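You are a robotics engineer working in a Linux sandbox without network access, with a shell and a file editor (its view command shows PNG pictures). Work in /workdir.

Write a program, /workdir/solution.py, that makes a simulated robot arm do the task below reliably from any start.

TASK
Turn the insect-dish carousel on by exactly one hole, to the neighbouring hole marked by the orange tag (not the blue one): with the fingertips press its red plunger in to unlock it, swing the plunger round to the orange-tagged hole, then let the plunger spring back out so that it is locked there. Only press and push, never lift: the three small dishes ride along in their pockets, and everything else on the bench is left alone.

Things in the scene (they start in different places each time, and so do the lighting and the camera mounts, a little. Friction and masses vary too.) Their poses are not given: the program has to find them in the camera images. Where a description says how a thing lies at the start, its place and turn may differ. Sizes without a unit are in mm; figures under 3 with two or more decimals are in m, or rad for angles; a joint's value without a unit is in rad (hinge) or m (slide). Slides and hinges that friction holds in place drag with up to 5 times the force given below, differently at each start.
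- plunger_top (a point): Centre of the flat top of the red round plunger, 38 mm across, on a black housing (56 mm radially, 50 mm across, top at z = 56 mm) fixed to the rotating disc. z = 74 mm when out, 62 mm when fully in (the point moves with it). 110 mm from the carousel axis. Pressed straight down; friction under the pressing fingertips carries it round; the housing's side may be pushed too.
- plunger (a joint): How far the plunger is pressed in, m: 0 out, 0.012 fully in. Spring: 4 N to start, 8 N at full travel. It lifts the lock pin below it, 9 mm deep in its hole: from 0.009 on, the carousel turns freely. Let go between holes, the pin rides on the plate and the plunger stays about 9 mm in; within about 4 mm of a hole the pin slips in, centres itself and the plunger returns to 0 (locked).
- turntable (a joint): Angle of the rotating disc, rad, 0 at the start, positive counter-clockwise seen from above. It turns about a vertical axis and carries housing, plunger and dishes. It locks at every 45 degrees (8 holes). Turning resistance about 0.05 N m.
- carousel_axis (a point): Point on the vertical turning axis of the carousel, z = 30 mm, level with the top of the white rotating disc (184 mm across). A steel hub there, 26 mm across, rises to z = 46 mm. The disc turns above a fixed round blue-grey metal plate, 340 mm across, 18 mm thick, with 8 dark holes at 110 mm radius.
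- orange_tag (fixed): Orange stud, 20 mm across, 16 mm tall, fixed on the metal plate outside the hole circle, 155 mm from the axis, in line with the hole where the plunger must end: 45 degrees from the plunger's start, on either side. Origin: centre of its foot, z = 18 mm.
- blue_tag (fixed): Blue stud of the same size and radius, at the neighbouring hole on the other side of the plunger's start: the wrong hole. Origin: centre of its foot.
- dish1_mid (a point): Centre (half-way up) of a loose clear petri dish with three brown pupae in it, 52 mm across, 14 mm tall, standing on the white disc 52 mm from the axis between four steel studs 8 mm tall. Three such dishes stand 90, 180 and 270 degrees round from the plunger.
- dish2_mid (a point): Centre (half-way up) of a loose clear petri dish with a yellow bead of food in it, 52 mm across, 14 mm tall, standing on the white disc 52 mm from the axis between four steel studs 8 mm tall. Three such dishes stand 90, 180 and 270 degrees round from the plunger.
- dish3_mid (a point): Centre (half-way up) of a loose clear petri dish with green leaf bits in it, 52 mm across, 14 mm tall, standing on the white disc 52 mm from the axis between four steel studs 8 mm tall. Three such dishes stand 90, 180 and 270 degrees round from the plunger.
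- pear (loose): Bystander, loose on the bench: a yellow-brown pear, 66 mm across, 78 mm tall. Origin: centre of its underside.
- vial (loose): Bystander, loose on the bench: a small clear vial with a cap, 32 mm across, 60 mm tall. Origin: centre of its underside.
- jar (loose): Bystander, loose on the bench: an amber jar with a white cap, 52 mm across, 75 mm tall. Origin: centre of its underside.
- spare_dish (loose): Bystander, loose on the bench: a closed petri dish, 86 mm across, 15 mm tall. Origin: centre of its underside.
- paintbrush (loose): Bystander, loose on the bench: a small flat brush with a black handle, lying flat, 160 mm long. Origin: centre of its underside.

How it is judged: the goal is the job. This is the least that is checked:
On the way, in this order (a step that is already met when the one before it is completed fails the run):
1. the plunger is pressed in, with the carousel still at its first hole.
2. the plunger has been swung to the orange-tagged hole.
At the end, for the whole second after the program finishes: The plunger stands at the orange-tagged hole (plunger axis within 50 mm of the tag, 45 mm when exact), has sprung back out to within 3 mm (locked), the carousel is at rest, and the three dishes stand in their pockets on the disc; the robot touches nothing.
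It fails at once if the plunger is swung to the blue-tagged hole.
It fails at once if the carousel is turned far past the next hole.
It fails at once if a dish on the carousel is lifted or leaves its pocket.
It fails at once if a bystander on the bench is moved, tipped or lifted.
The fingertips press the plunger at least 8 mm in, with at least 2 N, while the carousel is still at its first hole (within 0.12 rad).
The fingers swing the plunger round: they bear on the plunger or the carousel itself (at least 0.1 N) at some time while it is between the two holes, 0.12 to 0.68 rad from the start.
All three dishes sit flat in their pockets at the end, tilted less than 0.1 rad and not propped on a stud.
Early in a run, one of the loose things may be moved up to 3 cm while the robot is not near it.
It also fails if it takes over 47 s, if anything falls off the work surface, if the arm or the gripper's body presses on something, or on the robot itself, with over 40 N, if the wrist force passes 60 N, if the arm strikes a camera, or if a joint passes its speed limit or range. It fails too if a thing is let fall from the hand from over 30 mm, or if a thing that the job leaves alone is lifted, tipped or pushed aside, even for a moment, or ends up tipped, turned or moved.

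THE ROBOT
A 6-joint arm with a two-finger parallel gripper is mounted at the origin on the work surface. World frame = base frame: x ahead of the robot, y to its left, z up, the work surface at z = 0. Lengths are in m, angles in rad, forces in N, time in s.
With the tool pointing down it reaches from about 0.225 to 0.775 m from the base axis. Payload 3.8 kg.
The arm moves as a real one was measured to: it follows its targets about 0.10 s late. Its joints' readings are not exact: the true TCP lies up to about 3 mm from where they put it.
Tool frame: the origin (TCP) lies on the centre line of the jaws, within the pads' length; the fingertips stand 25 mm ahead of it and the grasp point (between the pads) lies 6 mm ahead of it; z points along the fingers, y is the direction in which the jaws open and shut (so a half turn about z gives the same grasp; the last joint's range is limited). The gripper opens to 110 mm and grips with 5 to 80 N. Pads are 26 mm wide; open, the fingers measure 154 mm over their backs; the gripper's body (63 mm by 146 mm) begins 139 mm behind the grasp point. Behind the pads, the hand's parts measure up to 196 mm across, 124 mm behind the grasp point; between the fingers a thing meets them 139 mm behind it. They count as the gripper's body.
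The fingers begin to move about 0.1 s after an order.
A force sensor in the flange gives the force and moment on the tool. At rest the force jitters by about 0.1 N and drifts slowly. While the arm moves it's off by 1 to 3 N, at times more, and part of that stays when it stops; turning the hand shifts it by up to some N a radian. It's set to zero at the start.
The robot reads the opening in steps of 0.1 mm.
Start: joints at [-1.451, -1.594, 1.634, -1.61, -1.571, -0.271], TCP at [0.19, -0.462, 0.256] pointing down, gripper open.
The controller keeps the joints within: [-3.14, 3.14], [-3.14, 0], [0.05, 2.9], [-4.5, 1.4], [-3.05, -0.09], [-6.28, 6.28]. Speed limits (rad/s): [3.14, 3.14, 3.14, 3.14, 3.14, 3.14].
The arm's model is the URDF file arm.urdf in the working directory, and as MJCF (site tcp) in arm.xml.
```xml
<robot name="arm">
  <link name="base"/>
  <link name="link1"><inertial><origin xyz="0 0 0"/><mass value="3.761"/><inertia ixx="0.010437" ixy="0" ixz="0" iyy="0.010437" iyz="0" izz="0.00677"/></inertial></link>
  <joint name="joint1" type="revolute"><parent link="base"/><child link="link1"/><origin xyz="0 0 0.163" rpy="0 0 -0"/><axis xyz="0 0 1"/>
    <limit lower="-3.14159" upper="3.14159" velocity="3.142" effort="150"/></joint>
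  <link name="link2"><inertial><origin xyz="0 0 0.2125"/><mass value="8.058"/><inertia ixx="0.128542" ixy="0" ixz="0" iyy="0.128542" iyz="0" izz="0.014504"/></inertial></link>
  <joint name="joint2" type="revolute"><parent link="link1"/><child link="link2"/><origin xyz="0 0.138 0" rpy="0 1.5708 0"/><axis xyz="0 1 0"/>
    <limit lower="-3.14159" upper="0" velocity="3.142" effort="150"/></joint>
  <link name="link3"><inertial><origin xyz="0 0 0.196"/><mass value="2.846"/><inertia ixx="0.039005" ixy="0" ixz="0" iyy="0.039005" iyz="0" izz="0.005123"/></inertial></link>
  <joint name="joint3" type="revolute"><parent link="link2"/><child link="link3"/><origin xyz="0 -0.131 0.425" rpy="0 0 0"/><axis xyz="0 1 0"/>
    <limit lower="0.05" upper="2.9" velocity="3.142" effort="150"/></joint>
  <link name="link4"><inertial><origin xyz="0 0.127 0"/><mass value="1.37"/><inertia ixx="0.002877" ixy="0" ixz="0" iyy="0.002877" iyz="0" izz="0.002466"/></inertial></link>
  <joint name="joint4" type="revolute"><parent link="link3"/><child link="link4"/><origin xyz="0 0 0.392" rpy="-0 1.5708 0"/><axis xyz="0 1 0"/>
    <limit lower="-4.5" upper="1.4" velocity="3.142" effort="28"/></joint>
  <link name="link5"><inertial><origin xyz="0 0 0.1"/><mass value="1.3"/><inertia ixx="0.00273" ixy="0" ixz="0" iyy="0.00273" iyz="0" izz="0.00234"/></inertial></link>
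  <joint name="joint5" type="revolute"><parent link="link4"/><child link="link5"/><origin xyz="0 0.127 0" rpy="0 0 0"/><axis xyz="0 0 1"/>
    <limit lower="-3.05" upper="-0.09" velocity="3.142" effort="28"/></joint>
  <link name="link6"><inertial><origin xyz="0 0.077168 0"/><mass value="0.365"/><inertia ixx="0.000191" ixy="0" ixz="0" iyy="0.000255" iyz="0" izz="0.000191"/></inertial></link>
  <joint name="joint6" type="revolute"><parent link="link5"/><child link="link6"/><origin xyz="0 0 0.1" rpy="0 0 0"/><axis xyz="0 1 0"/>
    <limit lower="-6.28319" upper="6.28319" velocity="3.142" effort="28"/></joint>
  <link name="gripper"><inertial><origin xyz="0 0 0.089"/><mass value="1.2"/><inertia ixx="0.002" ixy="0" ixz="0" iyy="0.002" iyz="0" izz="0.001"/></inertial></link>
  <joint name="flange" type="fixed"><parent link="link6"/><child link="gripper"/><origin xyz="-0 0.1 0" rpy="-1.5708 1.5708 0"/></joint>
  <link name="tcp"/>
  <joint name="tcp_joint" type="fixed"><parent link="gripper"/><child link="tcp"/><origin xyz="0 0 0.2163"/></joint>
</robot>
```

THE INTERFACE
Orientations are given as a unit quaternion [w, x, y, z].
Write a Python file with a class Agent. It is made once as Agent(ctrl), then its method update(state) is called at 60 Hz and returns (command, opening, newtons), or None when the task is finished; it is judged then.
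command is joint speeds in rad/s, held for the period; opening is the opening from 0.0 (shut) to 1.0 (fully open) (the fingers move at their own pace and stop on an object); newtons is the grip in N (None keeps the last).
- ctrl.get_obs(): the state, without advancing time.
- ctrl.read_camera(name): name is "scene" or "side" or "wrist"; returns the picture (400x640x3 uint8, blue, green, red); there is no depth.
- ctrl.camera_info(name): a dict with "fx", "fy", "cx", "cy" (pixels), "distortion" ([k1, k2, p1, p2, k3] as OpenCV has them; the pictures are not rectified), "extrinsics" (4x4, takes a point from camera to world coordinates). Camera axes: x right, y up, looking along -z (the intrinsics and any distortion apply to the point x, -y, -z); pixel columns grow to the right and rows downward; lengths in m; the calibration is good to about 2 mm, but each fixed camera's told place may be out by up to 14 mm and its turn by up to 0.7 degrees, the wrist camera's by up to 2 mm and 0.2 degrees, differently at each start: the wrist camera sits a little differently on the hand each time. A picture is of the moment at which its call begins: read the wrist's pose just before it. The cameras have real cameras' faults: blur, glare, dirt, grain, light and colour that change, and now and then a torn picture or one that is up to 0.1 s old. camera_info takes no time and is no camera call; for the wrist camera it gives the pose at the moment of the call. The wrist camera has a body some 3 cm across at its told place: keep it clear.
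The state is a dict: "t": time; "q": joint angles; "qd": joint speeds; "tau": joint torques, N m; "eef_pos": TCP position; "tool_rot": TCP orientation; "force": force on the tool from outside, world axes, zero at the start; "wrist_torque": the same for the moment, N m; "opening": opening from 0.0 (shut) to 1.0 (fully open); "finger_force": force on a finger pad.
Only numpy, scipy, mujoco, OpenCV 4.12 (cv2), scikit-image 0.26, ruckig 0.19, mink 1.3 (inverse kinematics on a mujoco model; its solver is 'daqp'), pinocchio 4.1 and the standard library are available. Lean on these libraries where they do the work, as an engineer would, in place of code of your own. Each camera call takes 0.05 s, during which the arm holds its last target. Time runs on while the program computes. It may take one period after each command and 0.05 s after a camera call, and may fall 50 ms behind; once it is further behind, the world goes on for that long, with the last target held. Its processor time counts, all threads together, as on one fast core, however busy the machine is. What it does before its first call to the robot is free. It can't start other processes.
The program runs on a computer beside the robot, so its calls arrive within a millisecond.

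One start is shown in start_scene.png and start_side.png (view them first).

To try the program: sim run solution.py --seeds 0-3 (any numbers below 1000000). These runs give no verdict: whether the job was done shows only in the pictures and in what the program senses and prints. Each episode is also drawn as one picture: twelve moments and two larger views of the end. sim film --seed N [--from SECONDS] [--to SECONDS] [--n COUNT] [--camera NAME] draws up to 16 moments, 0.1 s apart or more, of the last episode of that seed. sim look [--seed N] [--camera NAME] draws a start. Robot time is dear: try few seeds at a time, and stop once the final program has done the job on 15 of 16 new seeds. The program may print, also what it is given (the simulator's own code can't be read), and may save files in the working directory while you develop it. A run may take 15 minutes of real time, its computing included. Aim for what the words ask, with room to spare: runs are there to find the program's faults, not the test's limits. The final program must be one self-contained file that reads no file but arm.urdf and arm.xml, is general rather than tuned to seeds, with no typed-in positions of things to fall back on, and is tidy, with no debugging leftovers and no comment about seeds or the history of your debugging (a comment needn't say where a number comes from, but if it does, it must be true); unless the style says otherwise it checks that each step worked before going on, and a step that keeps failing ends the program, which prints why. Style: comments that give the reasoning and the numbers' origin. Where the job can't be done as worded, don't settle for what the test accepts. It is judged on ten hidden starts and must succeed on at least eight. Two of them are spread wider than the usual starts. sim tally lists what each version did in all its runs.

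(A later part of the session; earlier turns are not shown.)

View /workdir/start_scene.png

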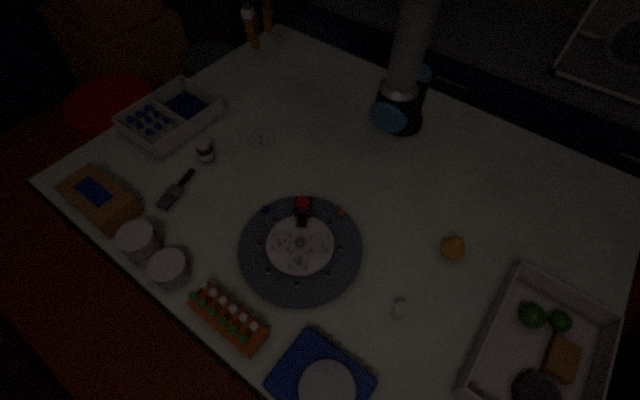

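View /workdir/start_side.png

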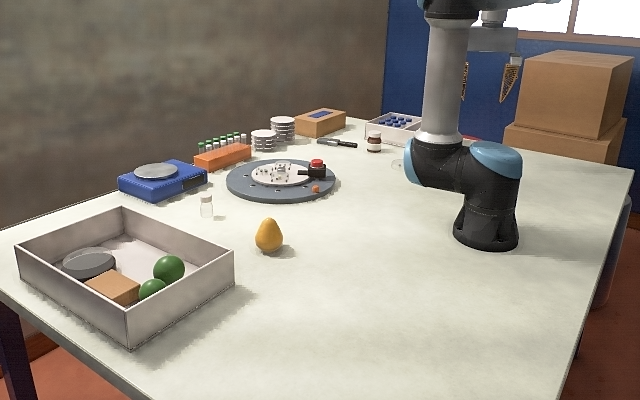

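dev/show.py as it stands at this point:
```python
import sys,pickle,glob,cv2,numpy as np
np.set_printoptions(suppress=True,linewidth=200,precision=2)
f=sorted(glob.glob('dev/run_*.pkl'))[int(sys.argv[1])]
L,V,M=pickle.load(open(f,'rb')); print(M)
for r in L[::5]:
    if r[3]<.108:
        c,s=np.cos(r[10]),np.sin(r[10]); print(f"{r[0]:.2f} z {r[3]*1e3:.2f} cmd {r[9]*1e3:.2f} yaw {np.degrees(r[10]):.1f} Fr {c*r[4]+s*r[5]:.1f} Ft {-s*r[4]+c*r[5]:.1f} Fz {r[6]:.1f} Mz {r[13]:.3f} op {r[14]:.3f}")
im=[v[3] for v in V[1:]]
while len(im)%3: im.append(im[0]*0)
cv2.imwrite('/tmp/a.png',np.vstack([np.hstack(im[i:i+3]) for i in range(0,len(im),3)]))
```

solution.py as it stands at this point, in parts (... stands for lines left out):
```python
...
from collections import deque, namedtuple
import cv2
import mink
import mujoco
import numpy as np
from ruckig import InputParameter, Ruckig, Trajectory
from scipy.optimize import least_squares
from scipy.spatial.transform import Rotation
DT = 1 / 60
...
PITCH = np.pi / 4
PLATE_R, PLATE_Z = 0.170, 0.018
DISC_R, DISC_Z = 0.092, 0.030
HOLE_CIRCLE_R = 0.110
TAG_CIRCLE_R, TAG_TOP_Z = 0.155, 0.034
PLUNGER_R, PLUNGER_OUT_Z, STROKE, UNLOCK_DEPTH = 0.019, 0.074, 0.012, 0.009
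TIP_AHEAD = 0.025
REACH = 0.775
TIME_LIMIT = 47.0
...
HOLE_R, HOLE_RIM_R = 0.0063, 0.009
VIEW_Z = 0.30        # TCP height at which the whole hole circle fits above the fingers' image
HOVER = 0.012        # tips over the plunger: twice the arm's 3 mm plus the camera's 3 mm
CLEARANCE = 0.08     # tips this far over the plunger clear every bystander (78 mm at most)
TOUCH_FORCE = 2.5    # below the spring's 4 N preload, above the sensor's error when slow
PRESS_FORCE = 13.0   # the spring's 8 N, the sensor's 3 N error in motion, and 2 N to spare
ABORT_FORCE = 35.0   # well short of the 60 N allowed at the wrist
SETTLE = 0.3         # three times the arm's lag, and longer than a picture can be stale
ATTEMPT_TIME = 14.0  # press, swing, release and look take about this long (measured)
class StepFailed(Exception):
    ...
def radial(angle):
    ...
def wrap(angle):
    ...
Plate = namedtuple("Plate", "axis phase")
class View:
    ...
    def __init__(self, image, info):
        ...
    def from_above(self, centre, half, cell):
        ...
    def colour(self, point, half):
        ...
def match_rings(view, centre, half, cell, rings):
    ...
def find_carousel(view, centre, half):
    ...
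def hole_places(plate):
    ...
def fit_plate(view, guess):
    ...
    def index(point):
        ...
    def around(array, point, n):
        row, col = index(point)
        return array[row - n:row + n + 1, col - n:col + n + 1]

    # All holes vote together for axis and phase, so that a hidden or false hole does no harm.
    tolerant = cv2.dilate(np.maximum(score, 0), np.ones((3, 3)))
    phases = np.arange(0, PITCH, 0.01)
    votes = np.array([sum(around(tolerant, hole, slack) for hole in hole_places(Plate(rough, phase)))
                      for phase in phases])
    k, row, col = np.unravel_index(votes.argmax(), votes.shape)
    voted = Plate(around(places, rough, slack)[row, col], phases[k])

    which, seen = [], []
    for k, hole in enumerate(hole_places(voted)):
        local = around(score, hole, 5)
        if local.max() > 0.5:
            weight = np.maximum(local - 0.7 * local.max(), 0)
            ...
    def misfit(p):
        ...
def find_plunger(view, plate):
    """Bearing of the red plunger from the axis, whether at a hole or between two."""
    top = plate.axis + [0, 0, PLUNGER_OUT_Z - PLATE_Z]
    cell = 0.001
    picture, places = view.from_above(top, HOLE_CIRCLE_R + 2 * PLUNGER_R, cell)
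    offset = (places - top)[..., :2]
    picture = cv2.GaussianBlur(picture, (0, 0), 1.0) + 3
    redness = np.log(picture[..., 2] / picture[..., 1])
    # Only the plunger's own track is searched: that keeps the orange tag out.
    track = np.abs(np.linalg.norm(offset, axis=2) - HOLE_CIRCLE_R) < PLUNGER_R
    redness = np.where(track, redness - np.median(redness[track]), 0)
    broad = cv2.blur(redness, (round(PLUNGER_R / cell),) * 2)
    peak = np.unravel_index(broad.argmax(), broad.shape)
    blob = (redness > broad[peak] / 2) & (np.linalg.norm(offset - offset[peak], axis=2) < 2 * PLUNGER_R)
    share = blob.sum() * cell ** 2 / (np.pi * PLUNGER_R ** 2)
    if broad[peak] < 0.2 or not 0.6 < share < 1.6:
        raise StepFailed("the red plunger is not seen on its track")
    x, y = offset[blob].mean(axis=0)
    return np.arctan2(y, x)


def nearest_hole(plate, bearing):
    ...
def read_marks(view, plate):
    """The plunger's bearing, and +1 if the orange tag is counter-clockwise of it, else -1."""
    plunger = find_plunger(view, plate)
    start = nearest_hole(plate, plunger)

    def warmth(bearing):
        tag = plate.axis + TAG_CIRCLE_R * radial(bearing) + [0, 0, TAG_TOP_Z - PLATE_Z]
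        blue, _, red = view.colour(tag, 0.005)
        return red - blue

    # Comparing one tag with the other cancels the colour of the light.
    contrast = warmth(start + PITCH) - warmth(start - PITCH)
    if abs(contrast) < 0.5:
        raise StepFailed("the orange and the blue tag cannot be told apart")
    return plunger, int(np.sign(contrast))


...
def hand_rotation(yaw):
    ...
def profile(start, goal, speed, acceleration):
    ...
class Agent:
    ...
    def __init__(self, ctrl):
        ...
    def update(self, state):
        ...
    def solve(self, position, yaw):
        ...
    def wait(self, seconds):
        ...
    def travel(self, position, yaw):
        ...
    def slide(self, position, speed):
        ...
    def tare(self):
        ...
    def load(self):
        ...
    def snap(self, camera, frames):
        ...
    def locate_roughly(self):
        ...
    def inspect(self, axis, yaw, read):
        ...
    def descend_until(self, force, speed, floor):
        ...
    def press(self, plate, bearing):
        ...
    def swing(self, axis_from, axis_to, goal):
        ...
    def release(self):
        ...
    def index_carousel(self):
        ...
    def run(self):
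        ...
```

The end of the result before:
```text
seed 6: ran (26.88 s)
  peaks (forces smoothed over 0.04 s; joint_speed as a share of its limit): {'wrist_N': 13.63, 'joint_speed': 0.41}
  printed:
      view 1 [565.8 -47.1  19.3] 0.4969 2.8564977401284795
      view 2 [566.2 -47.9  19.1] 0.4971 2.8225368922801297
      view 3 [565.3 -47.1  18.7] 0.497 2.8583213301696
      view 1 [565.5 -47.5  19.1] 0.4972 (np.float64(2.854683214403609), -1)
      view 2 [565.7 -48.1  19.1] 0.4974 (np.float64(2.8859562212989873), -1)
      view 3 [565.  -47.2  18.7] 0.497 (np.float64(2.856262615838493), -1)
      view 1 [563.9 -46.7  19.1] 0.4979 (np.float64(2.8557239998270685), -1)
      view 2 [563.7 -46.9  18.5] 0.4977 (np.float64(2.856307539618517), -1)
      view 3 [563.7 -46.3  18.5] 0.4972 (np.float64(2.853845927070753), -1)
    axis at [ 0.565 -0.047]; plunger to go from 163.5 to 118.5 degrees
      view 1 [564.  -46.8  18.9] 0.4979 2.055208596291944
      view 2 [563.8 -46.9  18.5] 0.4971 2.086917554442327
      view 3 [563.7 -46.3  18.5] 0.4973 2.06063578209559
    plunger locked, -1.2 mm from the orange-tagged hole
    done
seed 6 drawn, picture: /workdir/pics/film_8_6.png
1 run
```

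```bash
cd /workdir; sim run solution.py --seeds 100-107; cat > dev/ends.py <<'EOF'
import sys,glob,cv2,numpy as np
t=[]
for s in range(int(sys.argv[1]),int(sys.argv[2])+1):
    im=cv2.imread(glob.glob(f'pics/film_*_{s}.png')[-1]); a=np.hstack([cv2.resize(im[:225,:300],(333,250)),cv2.resize(im[450:675,900:],(333,250)),im[675:925,140:460]]); cv2.putText(a,str(s),(5,240),0,.8,(0,255,255),2); t.append(a)
cv2.imwrite('/tmp/e.png',np.vstack([np.hstack(t[i:i+2]) for i in range(0,len(t),2)]))
EOF
python3 dev/ends.py 100 107
```

View /tmp/e.png

```text
seed 100: ran (19.82 s)
  peaks (forces smoothed over 0.04 s; joint_speed as a share of its limit): {'wrist_N': 15.81, 'joint_speed': 0.41}
  printed:
    axis at [ 0.612 -0.065]; plunger to go from 116.4 to 71.4 degrees
    plunger locked, -0.7 mm from the orange-tagged hole
    done
seed 101: ran (19.33 s)
  peaks (forces smoothed over 0.04 s; joint_speed as a share of its limit): {'wrist_N': 14.31, 'joint_speed': 0.41}
  printed:
    axis at [0.62  0.088]; plunger to go from -160.5 to -205.5 degrees
    plunger locked, -0.7 mm from the orange-tagged hole
    done
seed 102: ran (19.38 s)
  peaks (forces smoothed over 0.04 s; joint_speed as a share of its limit): {'wrist_N': 14.55, 'joint_speed': 0.41}
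  printed:
    axis at [ 0.6   -0.037]; plunger to go from 151.2 to 106.2 degrees
    plunger locked, -0.8 mm from the orange-tagged hole
    done
seed 103: ran (19.57 s)
  peaks (forces smoothed over 0.04 s; joint_speed as a share of its limit): {'wrist_N': 16.22, 'joint_speed': 0.41}
  printed:
    axis at [ 0.573 -0.164]; plunger to go from -134.6 to -89.6 degrees
    plunger locked, 0.1 mm from the orange-tagged hole
    done
seed 104: ran (19.92 s)
  peaks (forces smoothed over 0.04 s; joint_speed as a share of its limit): {'wrist_N': 15.84, 'joint_speed': 0.41}
  printed:
    axis at [0.59  0.097]; plunger to go from 149.9 to 194.9 degrees
    plunger locked, 0.8 mm from the orange-tagged hole
    done
seed 105: ran (19.82 s)
  peaks (forces smoothed over 0.04 s; joint_speed as a share of its limit): {'wrist_N': 15.35, 'joint_speed': 0.41}
  printed:
    axis at [0.592 0.161]; plunger to go from 165.5 to 210.5 degrees
    plunger locked, 0.5 mm from the orange-tagged hole
    done
seed 106: ran (19.13 s)
  peaks (forces smoothed over 0.04 s; joint_speed as a share of its limit): {'wrist_N': 13.85, 'joint_speed': 0.41}
  printed:
    axis at [ 0.637 -0.142]; plunger to go from -173.1 to -128.1 degrees
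    plunger locked, 0.7 mm from the orange-tagged hole
    done
seed 107: ran (19.23 s)
  peaks (forces smoothed over 0.04 s; joint_speed as a share of its limit): {'wrist_N': 13.87, 'joint_speed': 0.41}
  printed:
    axis at [ 0.578 -0.03 ]; plunger to go from -165.8 to -120.8 degrees
    plunger locked, 0.9 mm from the orange-tagged hole
    done
seed 100 drawn, picture: /workdir/pics/film_16_100.png
seed 101 drawn, picture: /workdir/pics/film_16_101.png
seed 102 drawn, picture: /workdir/pics/film_16_102.png
seed 103 drawn, picture: /workdir/pics/film_16_103.png
seed 104 drawn, picture: /workdir/pics/film_16_104.png
seed 105 drawn, picture: /workdir/pics/film_16_105.png
seed 106 drawn, picture: /workdir/pics/film_16_106.png
seed 107 drawn, picture: /workdir/pics/film_16_107.png
8 run
```

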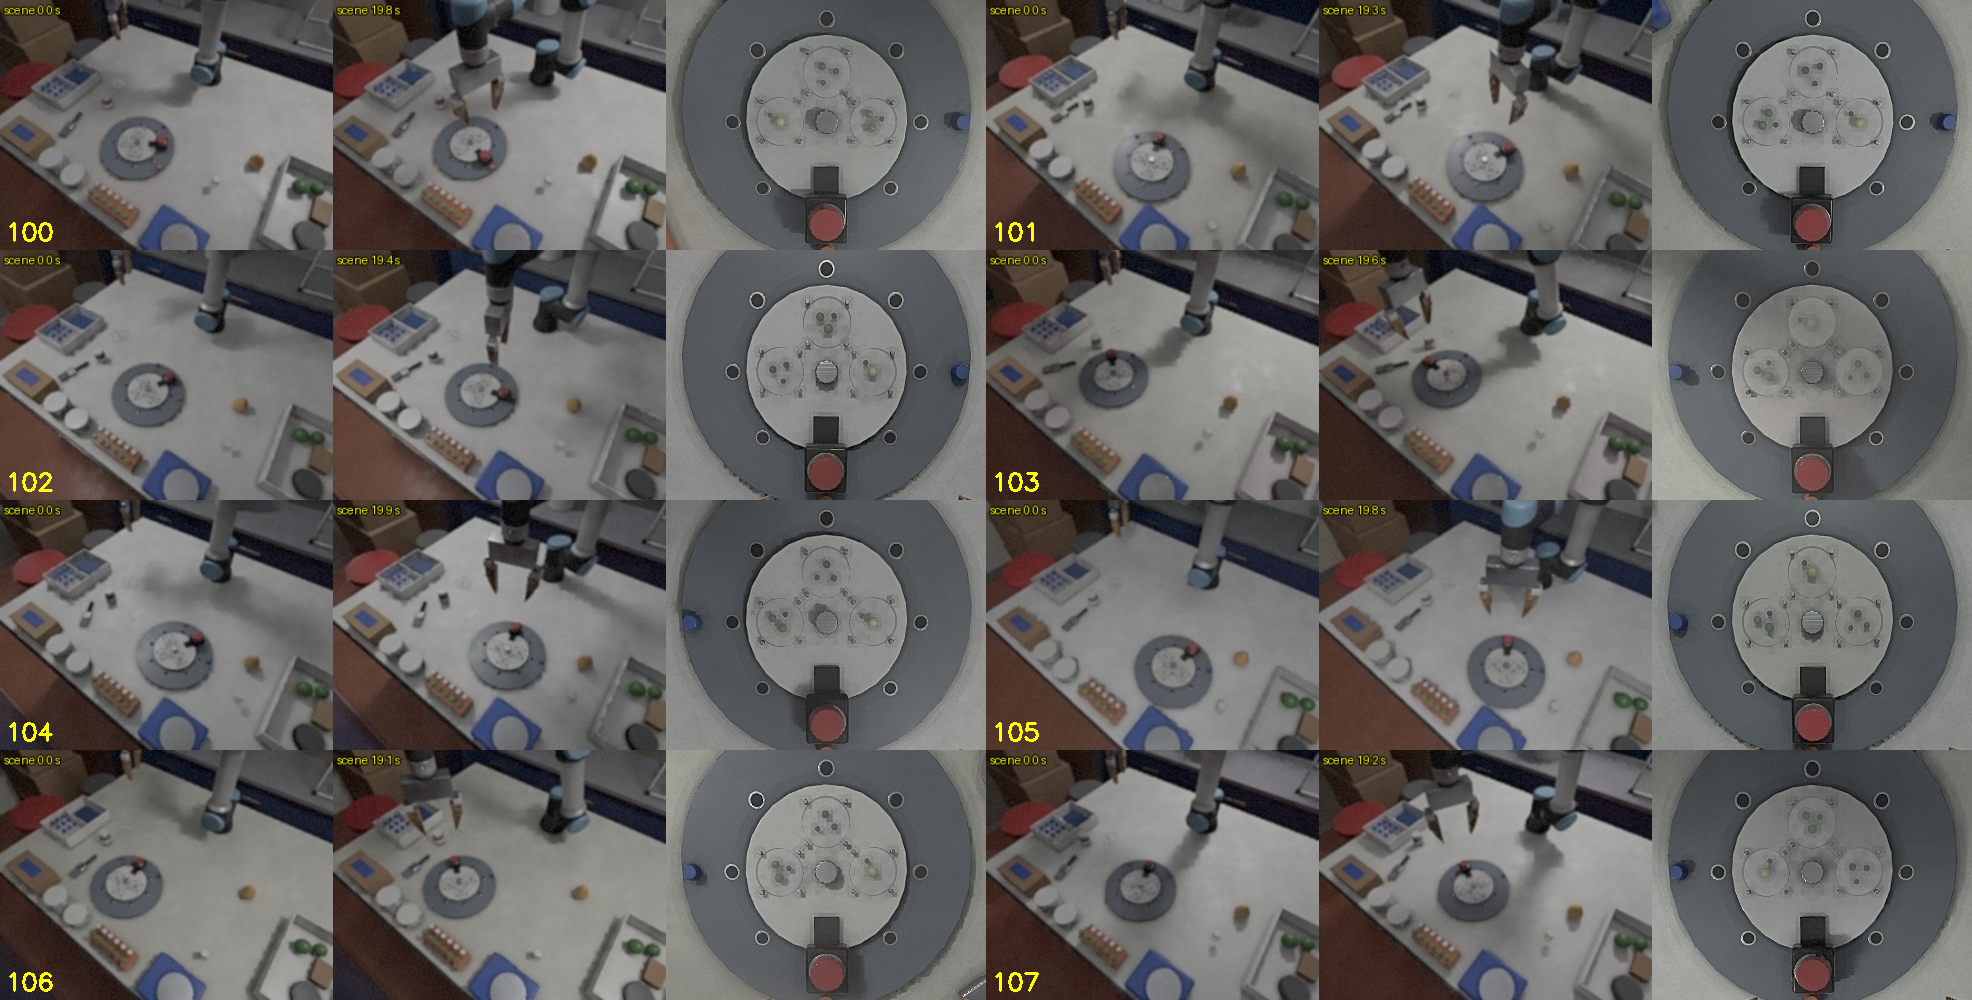

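```bash
cd /workdir; cat > dev/reach.py <<'EOF'
import sys; sys.path.insert(0,'.')
from solution import *
q0=np.array([-1.451,-1.594,1.634,-1.61,-1.571,-0.271]); mount=np.array([-.084,.022,-.197]); a=Agent(None); bad=0;n=0;low=9;q6=0
for x in (.42,.5,.6,.7,.75):
 for y in (-.3,-.15,0,.15,.3):
  ax=np.array([x,y,0.]); tb=np.arctan2(-y,-x)
  for d in np.radians([-100,-60,0,60,100]):
   for side in(-1,1):
    a.q=q0.copy(); st=tb+d; g=st+side*PITCH; n+=1
    vw=lambda w:(np.append((ax-hand_rotation(w)@mount)[:2],.3),w); pr=lambda w,z:(ax+.11*radial(w)+[0,0,z],w)
    try:
      for i,(p,w) in enumerate([vw(tb),vw(st),vw(g),pr(st,.179),pr(st,.085),pr(g,.085),pr(g,.165),vw(g)]):
        q=a.solve(p,w); q6=max(q6,abs(q[5]))
        if i in(0,1,2,3,7):
          for u in np.linspace(0,1,8):
            a.kinematics.update(a.q+u*(q-a.q)); low=min(low,a.kinematics.get_transform_frame_to_world('tcp','site').translation()[2])
        a.q=q
    except StepFailed as e: bad+=1; print(x,y,round(np.degrees(d)),side,e)
print(n,bad,low,q6)
EOF
python3 dev/reach.py; sed -n 1,50p solution.py; sed -n '/^class Agent/,$p' solution.py
```

```text
0.7 -0.3 -100 -1 the arm cannot reach [ 0.778 -0.261  0.3  ]
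0.7 -0.3 60 1 the arm cannot reach [ 0.71  -0.386  0.3  ]
0.7 -0.3 100 -1 the arm cannot reach [ 0.702 -0.387  0.3  ]
0.7 -0.3 100 1 the arm cannot reach [ 0.702 -0.387  0.3  ]
0.7 -0.15 100 1 the arm cannot reach [ 0.773 -0.197  0.3  ]
0.7 0.15 100 1 the arm cannot reach [0.786 0.138 0.3  ]
0.7 0.3 -100 -1 the arm cannot reach [0.726 0.383 0.3  ]
0.7 0.3 60 1 the arm cannot reach [0.769 0.248 0.3  ]
0.7 0.3 100 -1 the arm cannot reach [0.764 0.242 0.3  ]
0.7 0.3 100 1 the arm cannot reach [0.764 0.242 0.3  ]
0.75 -0.3 -100 -1 the arm cannot reach [ 0.776 -0.217  0.3  ]
0.75 -0.3 -100 1 the arm cannot reach [ 0.776 -0.217  0.3  ]
0.75 -0.3 -60 -1 the arm cannot reach [ 0.783 -0.22   0.3  ]
0.75 -0.3 60 1 the arm cannot reach [ 0.762 -0.386  0.3  ]
0.75 -0.3 100 -1 the arm cannot reach [ 0.754 -0.387  0.3  ]
0.75 -0.3 100 1 the arm cannot reach [ 0.754 -0.387  0.3  ]
0.75 -0.15 -100 -1 the arm cannot reach [ 0.818 -0.096  0.3  ]
0.75 -0.15 60 1 the arm cannot reach [ 0.777 -0.232  0.3  ]
0.75 -0.15 100 -1 the arm cannot reach [ 0.77  -0.234  0.3  ]
0.75 -0.15 100 1 the arm cannot reach [ 0.77  -0.234  0.3  ]
0.75 0 -100 -1 the arm cannot reach [0.806 0.066 0.3  ]
0.75 0 60 1 the arm cannot reach [ 0.793 -0.075  0.3  ]
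0.75 0 100 1 the arm cannot reach [ 0.831 -0.03   0.3  ]
0.75 0.15 -100 -1 the arm cannot reach [0.792 0.226 0.3  ]
0.75 0.15 60 1 the arm cannot reach [0.807 0.084 0.3  ]
0.75 0.15 100 -1 the arm cannot reach [0.801 0.08  0.3  ]
0.75 0.15 100 1 the arm cannot reach [0.801 0.08  0.3  ]
0.75 0.3 -100 -1 the arm cannot reach [0.711 0.378 0.3  ]
0.75 0.3 -100 1 the arm cannot reach [0.711 0.378 0.3  ]
0.75 0.3 -60 -1 the arm cannot reach [0.718 0.381 0.3  ]
0.75 0.3 60 1 the arm cannot reach [0.818 0.246 0.3  ]
0.75 0.3 100 -1 the arm cannot reach [0.813 0.24  0.3  ]
0.75 0.3 100 1 the arm cannot reach [0.813 0.24  0.3  ]
250 33 0.16499975880951706 2.9175443369390917
"""Index the insect-dish carousel by one hole, to the orange tag.

1. The scene camera finds the carousel roughly, as a dark ring on the bench.
2. The wrist camera fits the circle of holes and tells plunger and tags by colour.
3. The shut fingertips press the plunger to its stop, and the hand turns about the
   carousel's axis as if it were part of the disc, so that nothing has to slide.
4. The hand eases off. The force sensor tells whether the plunger followed it up (locked)
   and the wrist camera whether it is at the right hole; if not, the rest is swung anew.
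"""
from collections import deque, namedtuple

import cv2
import mink
import mujoco
import numpy as np
from ruckig import InputParameter, Ruckig, Trajectory
from scipy.optimize import least_squares
from scipy.spatial.transform import Rotation

DT = 1 / 60

# The carousel and the hand, from the task description (m, rad).
PITCH = np.pi / 4
PLATE_R, PLATE_Z = 0.170, 0.018
DISC_R, DISC_Z = 0.092, 0.030
HOLE_CIRCLE_R = 0.110
TAG_CIRCLE_R, TAG_TOP_Z = 0.155, 0.034
PLUNGER_R, PLUNGER_OUT_Z, STROKE, UNLOCK_DEPTH = 0.019, 0.074, 0.012, 0.009
TIP_AHEAD = 0.025
REACH = 0.775
TIME_LIMIT = 47.0

# A hole's dark middle and its light rim, measured in wrist pictures.
HOLE_R, HOLE_RIM_R = 0.0063, 0.009

VIEW_Z = 0.30        # TCP height at which the whole hole circle fits above the fingers' image
HOVER = 0.012        # tips over the plunger: twice the arm's 3 mm plus the camera's 3 mm
CLEARANCE = 0.08     # tips this far over the plunger clear every bystander (78 mm at most)
TOUCH_FORCE = 2.5    # below the spring's 4 N preload, above the sensor's error when slow
PRESS_FORCE = 13.0   # the spring's 8 N, the sensor's 3 N error in motion, and 2 N to spare
ABORT_FORCE = 35.0   # well short of the 60 N allowed at the wrist
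SETTLE = 0.3         # three times the arm's lag, and longer than a picture can be stale
ATTEMPT_TIME = 14.0  # press, swing, release and look take about this long (measured)


class StepFailed(Exception):
    """A step did not work; the message says why."""


def radial(angle):
class Agent:
    """The job is a generator, which yields the joint target for each period."""

    def __init__(self, ctrl):
        self.ctrl = ctrl
        model = mujoco.MjModel.from_xml_path("arm.xml")
        self.kinematics = mink.Configuration(model)
        self.tcp_task = mink.FrameTask("tcp", "site", position_cost=1.0, orientation_cost=1.0)
        self.limits = [mink.ConfigurationLimit(model)]
        self.state = self.q = None
        self.position = self.yaw = None   # the TCP's last target
        self.stop_z = None                # the TCP's height with the plunger fully in
        self.opening = 1.0
        self.forces = deque(maxlen=3)
        self.force_zero = np.zeros(3)
        self.job = self.run()

    def update(self, state):
        self.state = state
        self.forces.append(np.array(state["force"]))
        if self.q is None:
            self.q = np.array(state["q"])
        target = next(self.job, None)
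        if target is None:
            return None
        # The controller sums the speeds into its own target; self.q mirrors that sum.
        speeds, self.q = (target - self.q) / DT, target
        return speeds, self.opening, 20.0

    # -- primitives

    def solve(self, position, yaw):
        """Joint angles for a TCP pose, on the arm's present branch."""
        self.kinematics.update(self.q)
        self.tcp_task.set_target(mink.SE3.from_rotation_and_translation(
            mink.SO3.from_matrix(hand_rotation(yaw)), position))
        for _ in range(60):
            if np.abs(self.tcp_task.compute_error(self.kinematics)).max() < 1e-6:
                self.position, self.yaw = np.array(position), yaw
                return self.kinematics.q.copy()
            step = mink.solve_ik(self.kinematics, [self.tcp_task], 1.0, "daqp", 1e-8, limits=self.limits)
            self.kinematics.integrate_inplace(step / max(1.0, np.abs(step).max() / 0.2), 1.0)
        raise StepFailed(f"the arm cannot reach {np.round(position, 3)}")

    def wait(self, seconds):
        for _ in range(round(seconds / DT)):
            yield self.q

    def travel(self, position, yaw):
        """Joint-space move, for use high above the bench; under half the joints' speed limit."""
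        yield from profile(self.q, self.solve(position, yaw), 1.3, 3.0)

    def slide(self, position, speed):
        """Straight move of the TCP."""
        for point in profile(self.position, position, speed, 0.6):
            yield self.solve(point, self.yaw)

    def tare(self):
        """The sensor's zero shifts with every move and turn, so it is taken just before use."""
        yield from self.wait(SETTLE)
        self.force_zero = np.mean(self.forces, axis=0)

    def load(self):
        """Upward force on the fingertips; also guards against any excessive force."""
        force = np.mean(self.forces, axis=0) - self.force_zero
        if np.linalg.norm(force) > ABORT_FORCE:
            raise StepFailed(f"unexpected force of {np.linalg.norm(force):.0f} N on the hand")
        return force[2]

    def snap(self, camera, frames):
        """The median of several pictures, which removes torn ones and much of the grain."""
        info = self.ctrl.camera_info(camera)
        return View(np.median([self.ctrl.read_camera(camera) for _ in range(frames)], axis=0), info)

    # -- looking

    def locate_roughly(self):
        """The axis to within a few cm. The side camera looks along the bench too flatly for this."""
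        for frames in (3, 9):   # the scene camera is dim and grainy: more pictures if in doubt
            # The square searched covers all that the arm can reach ahead of its base.
            axis, score = find_carousel(self.snap("scene", frames), np.array([REACH / 2, 0]), REACH)
            if score > 0.5:
                return axis
        raise StepFailed("the scene camera does not see the carousel")

    def inspect(self, axis, yaw, read):
        """Look down the axis with the fingers towards `yaw`; gives the plate and read(view, plate).

        From there the plunger's and the tags' heights displace them only radially in the
        picture, so their bearings are true. Further tries are made from a little aside: that
        moves things some 30 pixels, out from under a smudge on the lens or a patch of glare.
        """
        tool = Rotation.from_quat(self.state["tool_rot"], scalar_first=True)
        mount = tool.inv().apply(np.array(self.ctrl.camera_info("wrist")["extrinsics"])[:3, 3]
                                 - self.state["eef_pos"])
        self.opening = 1.0
        for aside, height in (([0, 0, 0], VIEW_Z), ([0.045, 0, 0], VIEW_Z + 0.03), ([0, 0.04, 0], VIEW_Z)):
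            try:
                place = axis + hand_rotation(yaw) @ (aside - mount)
                yield from self.travel(np.append(place[:2], height), yaw)
                yield from self.wait(SETTLE)
                view = self.snap("wrist", 3)
                plate = fit_plate(view, axis)
                return plate, read(view, plate)
            except StepFailed as error:
                failure = error
        raise failure

    # -- working the plunger

    def descend_until(self, force, speed, floor):
        """Go down until the load reaches `force`; gives the TCP's height at that moment."""
        while self.load() < force:
            if self.position[2] < floor:
                raise StepFailed(f"the fingertips did not meet {force} N where the plunger should be")
            yield self.solve(self.position - [0, 0, speed * DT], self.yaw)
        return self.state["eef_pos"][2]

    def press(self, plate, bearing):
        """Press the plunger to its stop with the shut fingertips."""
        self.opening = 0.0
        top = PLUNGER_OUT_Z + TIP_AHEAD
        spot = (plate.axis + HOLE_CIRCLE_R * radial(bearing))[:2]
        yield from self.travel(np.append(spot, top + CLEARANCE), bearing)
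        yield from self.slide(np.append(spot, top + HOVER), 0.15)
        yield from self.tare()
        floor = top - STROKE - HOVER
        touch = yield from self.descend_until(TOUCH_FORCE, 0.012, floor)
        if self.stop_z is None:   # only at the first press is the plunger sure to be fully out
            self.stop_z = touch - STROKE
        # Brisk over the spring, then creeping. The arm runs on for 0.1 s, and it yields about
        # 1 mm to 14 N (measured), so at 2 mm/s the force overshoots by about 2 N.
        yield from self.slide(np.append(spot, min(self.position[2], self.stop_z + 0.001)), 0.015)
        reached = yield from self.descend_until(PRESS_FORCE - 2, 0.002, floor)
        depth = STROKE - (reached - self.stop_z)
        if depth < UNLOCK_DEPTH:
            raise StepFailed(f"the plunger went in by only {depth * 1000:.1f} mm")

    def swing(self, axis_from, axis_to, goal):
        """Carry the pressed plunger round to the bearing `goal`.

        The axis as seen at the start's and at the goal's hand angle differ by the camera's
        mounting error, turned with the hand. Going from one to the other cancels that error.
        """
        start, stop_height = self.yaw, self.position[2]
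        for (bearing,) in profile(start, goal, 0.3, 0.6):
            share = (bearing - start) / (goal - start)
            point = axis_from + share * (axis_to - axis_from) + HOLE_CIRCLE_R * radial(bearing)
            # Hold the pressing force, but never rise so far that the pin could drag.
            height = self.position[2] + 0.0002 * (self.load() - PRESS_FORCE) * DT
            point[2] = np.clip(height, stop_height - 0.003, stop_height + 0.001)
            yield self.solve(point, bearing)
        yield from self.wait(SETTLE)

    def release(self):
        """Let the plunger out; True if it follows the fingertips to within 3 mm of its top."""
        stop = self.position
        yield from self.slide(stop + [0, 0, STROKE - 0.0025], 0.012)
        yield from self.wait(SETTLE)
        held = self.load()
        yield from self.slide(stop + [0, 0, STROKE + 0.005], 0.03)
        yield from self.wait(SETTLE)
        followed = held - self.load() > TOUCH_FORCE
        yield from self.slide(stop + [0, 0, CLEARANCE], 0.15)
        return followed

    # -- the job

    def index_carousel(self):
        axis = self.locate_roughly()
        towards_base = np.arctan2(-axis[1], -axis[0])
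        plate, seen = yield from self.inspect(axis, towards_base, find_plunger)
        start = nearest_hole(plate, seen)

        # Two more looks, with the hand turned as it will be at the swing's start and at its end.
        plate, (seen, side) = yield from self.inspect(plate.axis, start, read_marks)
        goal = start + side * PITCH
        goal_plate, (_, side_again) = yield from self.inspect(plate.axis, goal, read_marks)
        # The plunger is locked at its hole now, so any offset seen is the camera's own bias.
        bias = wrap(seen - nearest_hole(plate, start))
        if abs(bias) > PITCH / 8 or side_again != side:
            raise StepFailed("the looks disagree about the plunger or the orange tag")
        print(f"axis at {np.round(plate.axis[:2], 3)}; plunger to go from "
              f"{np.degrees(start):.1f} to {np.degrees(goal):.1f} degrees")

        bearing = start
        while self.state["t"] < TIME_LIMIT - ATTEMPT_TIME:
            yield from self.press(plate, bearing)
            yield from self.swing(plate.axis, goal_plate.axis, goal)
            locked = yield from self.release()
            plate, seen = yield from self.inspect(goal_plate.axis, goal, find_plunger)
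            error = wrap(seen - bias - nearest_hole(plate, goal))
            print(f"plunger {'locked' if locked else 'not locked'}, "
                  f"{error * HOLE_CIRCLE_R * 1000:.1f} mm from the orange-tagged hole")
            if locked and abs(error) < PITCH / 8:
                return
            goal_plate, bearing = plate, goal + error
        raise StepFailed("the plunger did not lock at the orange-tagged hole in time")

    def run(self):
        try:
            yield from self.index_carousel()
            print("done")
        except StepFailed as error:
            print(f"stopped: {error}")
            if self.position is not None and self.position[2] < VIEW_Z / 2:
                yield from self.slide(np.append(self.position[:2], VIEW_Z / 2), 0.05)
                yield from self.wait(SETTLE)
```

```bash
cd /workdir; python3 - <<'EOF'
import ast
s=o=open('solution.py').read()
def rep(a,b):
    global s
    assert s.count(a)==1,a
    s=s.replace(a,b)
rep("        if local.max() > 0.5:\n","        if local.max() > 0.5:   # a hole in plain view correlates at about 0.8, a hidden one near 0\n")
rep("    if broad[peak] < 0.2 or","    # The plunger's log(red / green) measures 0.4 to 0.8; the blob must also be about its size.\n    if broad[peak] < 0.2 or")
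rep("cancels the colour of the light.\n","cancels the colour of the light; they differ by 1.0 to 1.5.\n")
rep("            if score > 0.5:\n","            if score > 0.5:   # measured: the carousel scores about 0.7 or more, other things 0.4 or less\n")
rep("            # Hold the pressing force, but never rise so far that the pin could drag.\n",
    "            # Hold the pressing force, but never rise so far that the pin could drag. At 14 N/mm\n            # the gain gives a time constant of 0.36 s, safely slower than the arm's lag.\n")
rep("        followed = held","        # Locked, the spring still pushes with over 4 N; unlocked, the plunger stayed 9 mm in.\n        followed = held")
assert ast.dump(ast.parse(s))==ast.dump(ast.parse(o)); open('solution.py','w').write(s)
EOF
sim run solution.py --seeds 52008-52015; python3 dev/ends.py 52008 52015; sim tally
```

View /tmp/e.png

```text
seed 52008: ran (20.43 s)
  peaks (forces smoothed over 0.04 s; joint_speed as a share of its limit): {'wrist_N': 18.48, 'joint_speed': 0.41}
  printed:
    axis at [0.532 0.035]; plunger to go from 105.7 to 150.7 degrees
    plunger locked, 0.6 mm from the orange-tagged hole
    done
seed 52009: ran (1.9 s)
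  peaks (forces smoothed over 0.04 s; joint_speed as a share of its limit): {'wrist_N': 0.02, 'joint_speed': 0.0}
  printed:
    stopped: the scene camera does not see the carousel
seed 52010: ran (19.85 s)
  peaks (forces smoothed over 0.04 s; joint_speed as a share of its limit): {'wrist_N': 15.9, 'joint_speed': 0.41}
  printed:
    axis at [0.642 0.001]; plunger to go from -120.4 to -75.4 degrees
    plunger locked, 0.4 mm from the orange-tagged hole
    done
seed 52011: ran (19.87 s)
  peaks (forces smoothed over 0.04 s; joint_speed as a share of its limit): {'wrist_N': 16.58, 'joint_speed': 0.41}
  printed:
    axis at [ 0.61  -0.046]; plunger to go from 129.2 to 174.2 degrees
    plunger locked, 0.5 mm from the orange-tagged hole
    done
seed 52012: ran (19.38 s)
  peaks (forces smoothed over 0.04 s; joint_speed as a share of its limit): {'wrist_N': 14.98, 'joint_speed': 0.41}
  printed:
    axis at [0.595 0.038]; plunger to go from -147.4 to -102.4 degrees
    plunger locked, 1.0 mm from the orange-tagged hole
    done
seed 52013: ran (19.03 s)
  peaks (forces smoothed over 0.04 s; joint_speed as a share of its limit): {'wrist_N': 13.9, 'joint_speed': 0.41}
  printed:
    axis at [ 0.642 -0.05 ]; plunger to go from 170.6 to 215.6 degrees
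    plunger locked, 1.0 mm from the orange-tagged hole
    done
seed 52014: ran (18.95 s)
  peaks (forces smoothed over 0.04 s; joint_speed as a share of its limit): {'wrist_N': 14.14, 'joint_speed': 0.41}
  printed:
    axis at [0.582 0.034]; plunger to go from -174.7 to -129.7 degrees
    plunger locked, 1.2 mm from the orange-tagged hole
    done
seed 52015: ran (19.47 s)
  peaks (forces smoothed over 0.04 s; joint_speed as a share of its limit): {'wrist_N': 13.74, 'joint_speed': 0.41}
  printed:
    axis at [0.645 0.038]; plunger to go from 161.0 to 116.0 degrees
    plunger locked, -0.8 mm from the orange-tagged hole
    done
seed 52008 drawn, picture: /workdir/pics/film_24_52008.png
seed 52010 drawn, picture: /workdir/pics/film_24_52010.png
seed 52011 drawn, picture: /workdir/pics/film_24_52011.png
seed 52012 drawn, picture: /workdir/pics/film_24_52012.png
seed 52013 drawn, picture: /workdir/pics/film_24_52013.png
seed 52014 drawn, picture: /workdir/pics/film_24_52014.png
seed 52015 drawn, picture: /workdir/pics/film_24_52015.png
8 run
version 1, dev/probe.py: 1 runs, on seeds 7; peak wrist force 2 N, highest fall 0 mm, largest shift of a thing to be left alone 0 mm
version 2, dev/logged.py: 1 runs, on seeds 0; peak wrist force 16 N, highest fall 0 mm, largest shift of a thing to be left alone 0 mm
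version 3, dev/short.py: 1 runs, on seeds 4; peak wrist force 15 N, highest fall 0 mm, largest shift of a thing to be left alone 0 mm
version 4, dev/logged.py: 4 runs, on seeds 5-8; peak wrist force 16 N, highest fall 0 mm, largest shift of a thing to be left alone 0 mm
version 5, dev/fallback.py: 1 runs, on seeds 6; peak wrist force 14 N, highest fall 0 mm, largest shift of a thing to be left alone 0 mm
version 6, solution.py: 8 runs, on seeds 100-107; peak wrist force 16 N, highest fall 0 mm, largest shift of a thing to be left alone 0 mm
version 7, solution.py as it stands: 8 runs, on seeds 52008-52015; peak wrist force 18 N, highest fall 0 mm, largest shift of a thing to be left alone 0 mm
Traceback (most recent call last):
  File "/workdir/dev/ends.py", line 4, in <module>
    im=cv2.imread(glob.glob(f'pics/film_*_{s}.png')[-1]); a=np.hstack([cv2.resize(im[:225,:300],(333,250)),cv2.resize(im[450:675,900:],(333,250)),im[675:925,140:460]]); cv2.putText(a,str(s),(5,240),0,.8,(0,255,255),2); t.append(a)
                  ~~~~~~~~~~~~~~~~~~~~~~~~~~~~~~~~~^^^^
IndexError: list index out of range
```

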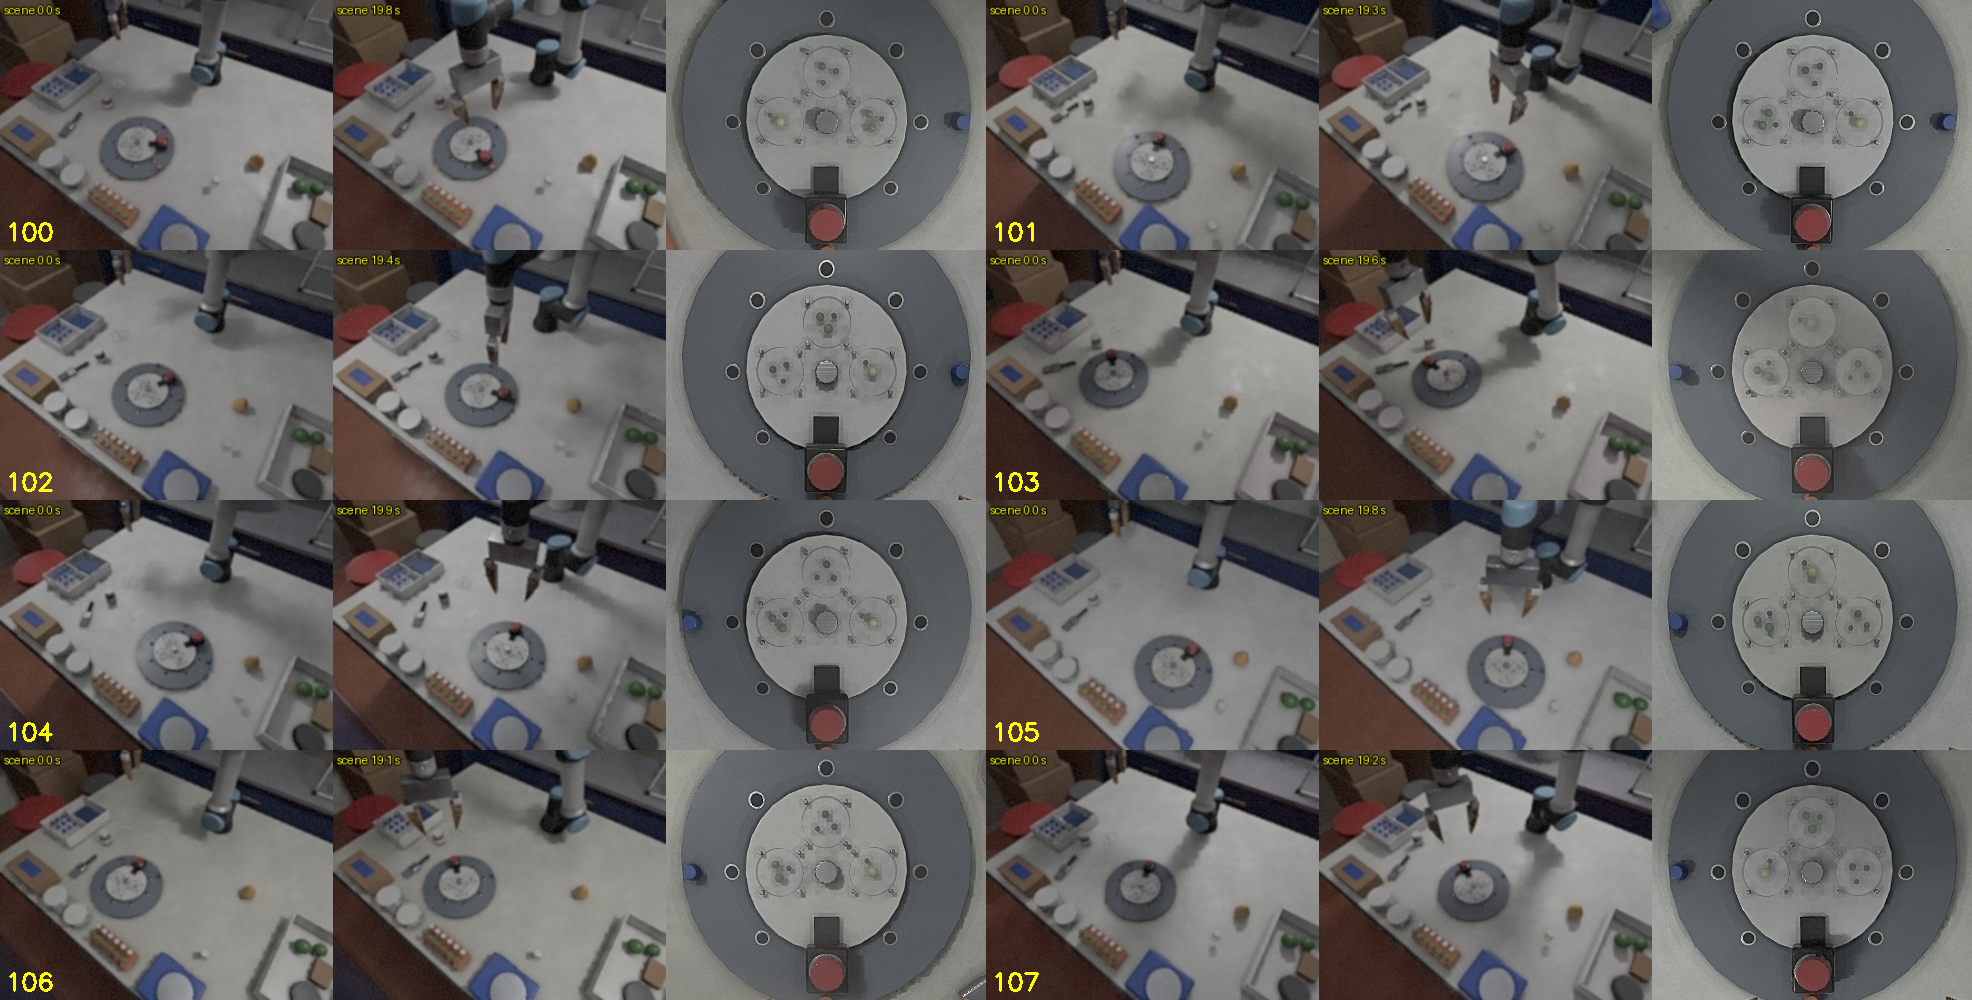

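```bash
cd /workdir; mkdir -p dev/looks; for s in 52009 $(seq 200 279); do p=$(sim look --seed $s --camera scene | awk '{print $2}'); mv $p dev/looks/$s.png; done; cat > dev/coarse.py <<'EOF'
import sys; sys.path.insert(0,'.')
import pickle,glob,cv2,numpy as np
from solution import *
sh,log=pickle.load(open(glob.glob('dev/probe_*.pkl')[0],'rb')); R=[]
for f in sorted(glob.glob('dev/looks/*.png')):
    im=cv2.imread(f); v=View(im,sh[0][1]); sc,pl=match_rings(v,np.array([REACH/2,0,.024]),REACH,.005,[(DISC_R,1),(PLATE_R,0),(.2,1)])
    b=np.unravel_index(sc.argmax(),sc.shape); far=np.linalg.norm(pl-pl[b],axis=2)>.1
    R.append((sc[b],sc[far].max(),pl[b][:2].round(2),f))
R.sort(key=lambda r:r[0])
for r in R[:12]: print(r)
P=np.array([r[2] for r in R]); print(len(R),P.min(0),P.max(0),max(r[1] for r in R))
t=[cv2.imread(r[3]) for r in R[:6]]
cv2.imwrite('/tmp/a.png',np.vstack([np.hstack(t[:3]),np.hstack(t[3:])]))
EOF
python3 dev/coarse.py
```

View /tmp/a.png

```text
(np.float32(0.48803803), np.float32(0.47033253), array([ 0.58, -0.13]), 'dev/looks/52009.png')
(np.float32(0.49937755), np.float32(0.37260592), array([0.61, 0.02]), 'dev/looks/249.png')
(np.float32(0.5392957), np.float32(0.34551167), array([ 0.64, -0.05]), 'dev/looks/276.png')
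(np.float32(0.54609454), np.float32(0.31886783), array([0.61, 0.04]), 'dev/looks/217.png')
(np.float32(0.56196445), np.float32(0.36876017), array([ 0.59, -0.08]), 'dev/looks/272.png')
(np.float32(0.5663149), np.float32(0.33190092), array([0.62, 0.02]), 'dev/looks/279.png')
(np.float32(0.56902075), np.float32(0.30317354), array([0.61, 0.02]), 'dev/looks/263.png')
(np.float32(0.582345), np.float32(0.36858913), array([0.56, 0.01]), 'dev/looks/277.png')
(np.float32(0.5856968), np.float32(0.39712977), array([0.61, 0.  ]), 'dev/looks/270.png')
(np.float32(0.58894444), np.float32(0.342503), array([ 0.53, -0.16]), 'dev/looks/239.png')
(np.float32(0.59167093), np.float32(0.32664657), array([ 0.58, -0.04]), 'dev/looks/261.png')
(np.float32(0.6049071), np.float32(0.41440576), array([ 0.65, -0.07]), 'dev/looks/269.png')
81 [ 0.53 -0.18] [0.67 0.19] 0.47033253
```

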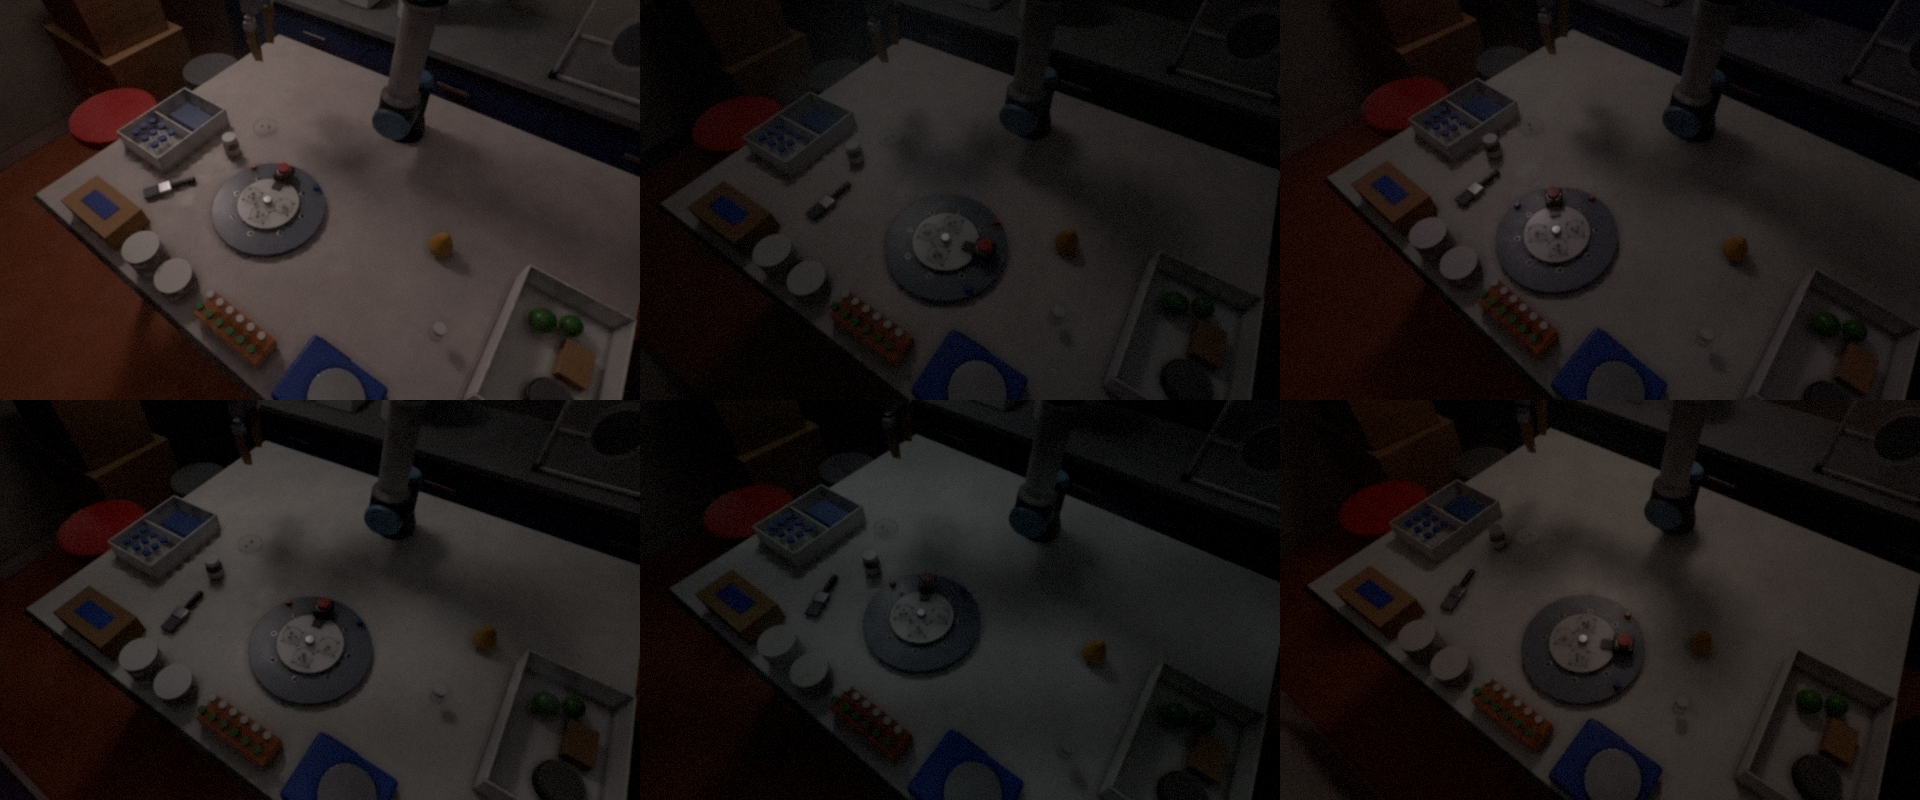

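```bash
cd /workdir; cat > dev/edge.py <<'EOF'
import sys; sys.path.insert(0,'.')
import pickle,glob,cv2,numpy as np,time
from solution import *
def edge_map(view,centre,half,cell=.004,soft=2.0,sig=1.0):
    n=round(PLATE_R/cell)+3; total=0
    y,x=np.mgrid[-n:n+1,-n:n+1]*cell
    for radius,z in((DISC_R,DISC_Z),(PLATE_R,PLATE_Z)):
        pic,pl=view.from_above(np.append(centre[:2],z),half+n*cell,cell)
        g=np.log(cv2.GaussianBlur(pic.mean(axis=2),(0,0),sig)+3)
        gy,gx=np.gradient(g); G=gx+1j*gy; F=G**2/(abs(G)**2+.02**2*soft)
        ring=np.exp(-.5*((np.hypot(x,y)-radius)/cell)**2); K=ring/ring.sum()*np.exp(2j*np.arctan2(y,x))
        total=total+cv2.matchTemplate(np.dstack([F.real,F.imag]).astype('f4'),np.dstack([K.real,K.imag]).astype('f4'),cv2.TM_CCORR)/2
    return total,pl[n:-n,n:-n]
sh,log=pickle.load(open(glob.glob('dev/probe_*.pkl')[0],'rb'))
for cell,soft in((.004,.25),(.004,1),(.005,.25),(.005,1),(.005,3)):
  R=[];t=time.process_time()
  for f in sorted(glob.glob('dev/looks/*.png')):
    v=View(cv2.imread(f),sh[0][1]); sc,pl=edge_map(v,np.array([REACH/2,0]),REACH,cell,soft)
    b=np.unravel_index(sc.argmax(),sc.shape); far=np.linalg.norm(pl-pl[b],axis=2)>.1
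    R.append((sc[b],sc[far].max(),*pl[b][:2]))
  R=np.array(R); print(cell,soft,'best min/med',R[:,0].min().round(2),np.median(R[:,0]).round(2),'second max',R[:,1].max().round(2),'min ratio',(R[:,0]/R[:,1]).min().round(2),R[:,2:].min(0),R[:,2:].max(0),(time.process_time()-t)/81)
  W=[]
  for f in sorted(glob.glob('dev/run_*.pkl')):
    for c,info,_,im in pickle.load(open(f,'rb'))[1][1:]:
        v=View(im,info)
        if v.pose[2,3]<.35: continue
        p=fit_plate(v,v.pose[:3,3]); sc,pl=edge_map(v,v.pose[:3,3],.1,cell,soft); b=np.unravel_index(sc.argmax(),sc.shape)
        W.append((sc[b],np.abs(pl[b]-p.axis)[:2].max()))
  W=np.array(W); print('   wrist',len(W),W[:,0].min(),W[:,1].max())
EOF
python3 dev/edge.py
```

```text
0.004 0.25 best min/med 0.64 0.81 second max 0.38 min ratio 1.91 [ 0.5235 -0.188 ] [0.6675 0.18  ] 0.10246493761728395
   wrist 37 0.6132849454879761 0.004157826186077455
0.004 1 best min/med 0.61 0.79 second max 0.36 min ratio 1.93 [ 0.5235 -0.188 ] [0.6675 0.18  ] 0.10061331807407406
   wrist 37 0.5959901809692383 0.00356235213568723
0.005 0.25 best min/med 0.67 0.81 second max 0.39 min ratio 1.82 [ 0.5225 -0.185 ] [0.6675 0.18  ] 0.07078229485185186
   wrist 37 0.595389187335968 0.004334228391823382
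0.005 1 best min/med 0.64 0.79 second max 0.37 min ratio 1.84 [ 0.5225 -0.185 ] [0.6675 0.18  ] 0.07102270195061733
   wrist 37 0.5793060064315796 0.00356235213568723
0.005 3 best min/med 0.59 0.75 second max 0.35 min ratio 1.87 [ 0.5225 -0.185 ] [0.6675 0.18  ] 0.0734812462592593
   wrist 37 0.5368179678916931 0.00356235213568723
```

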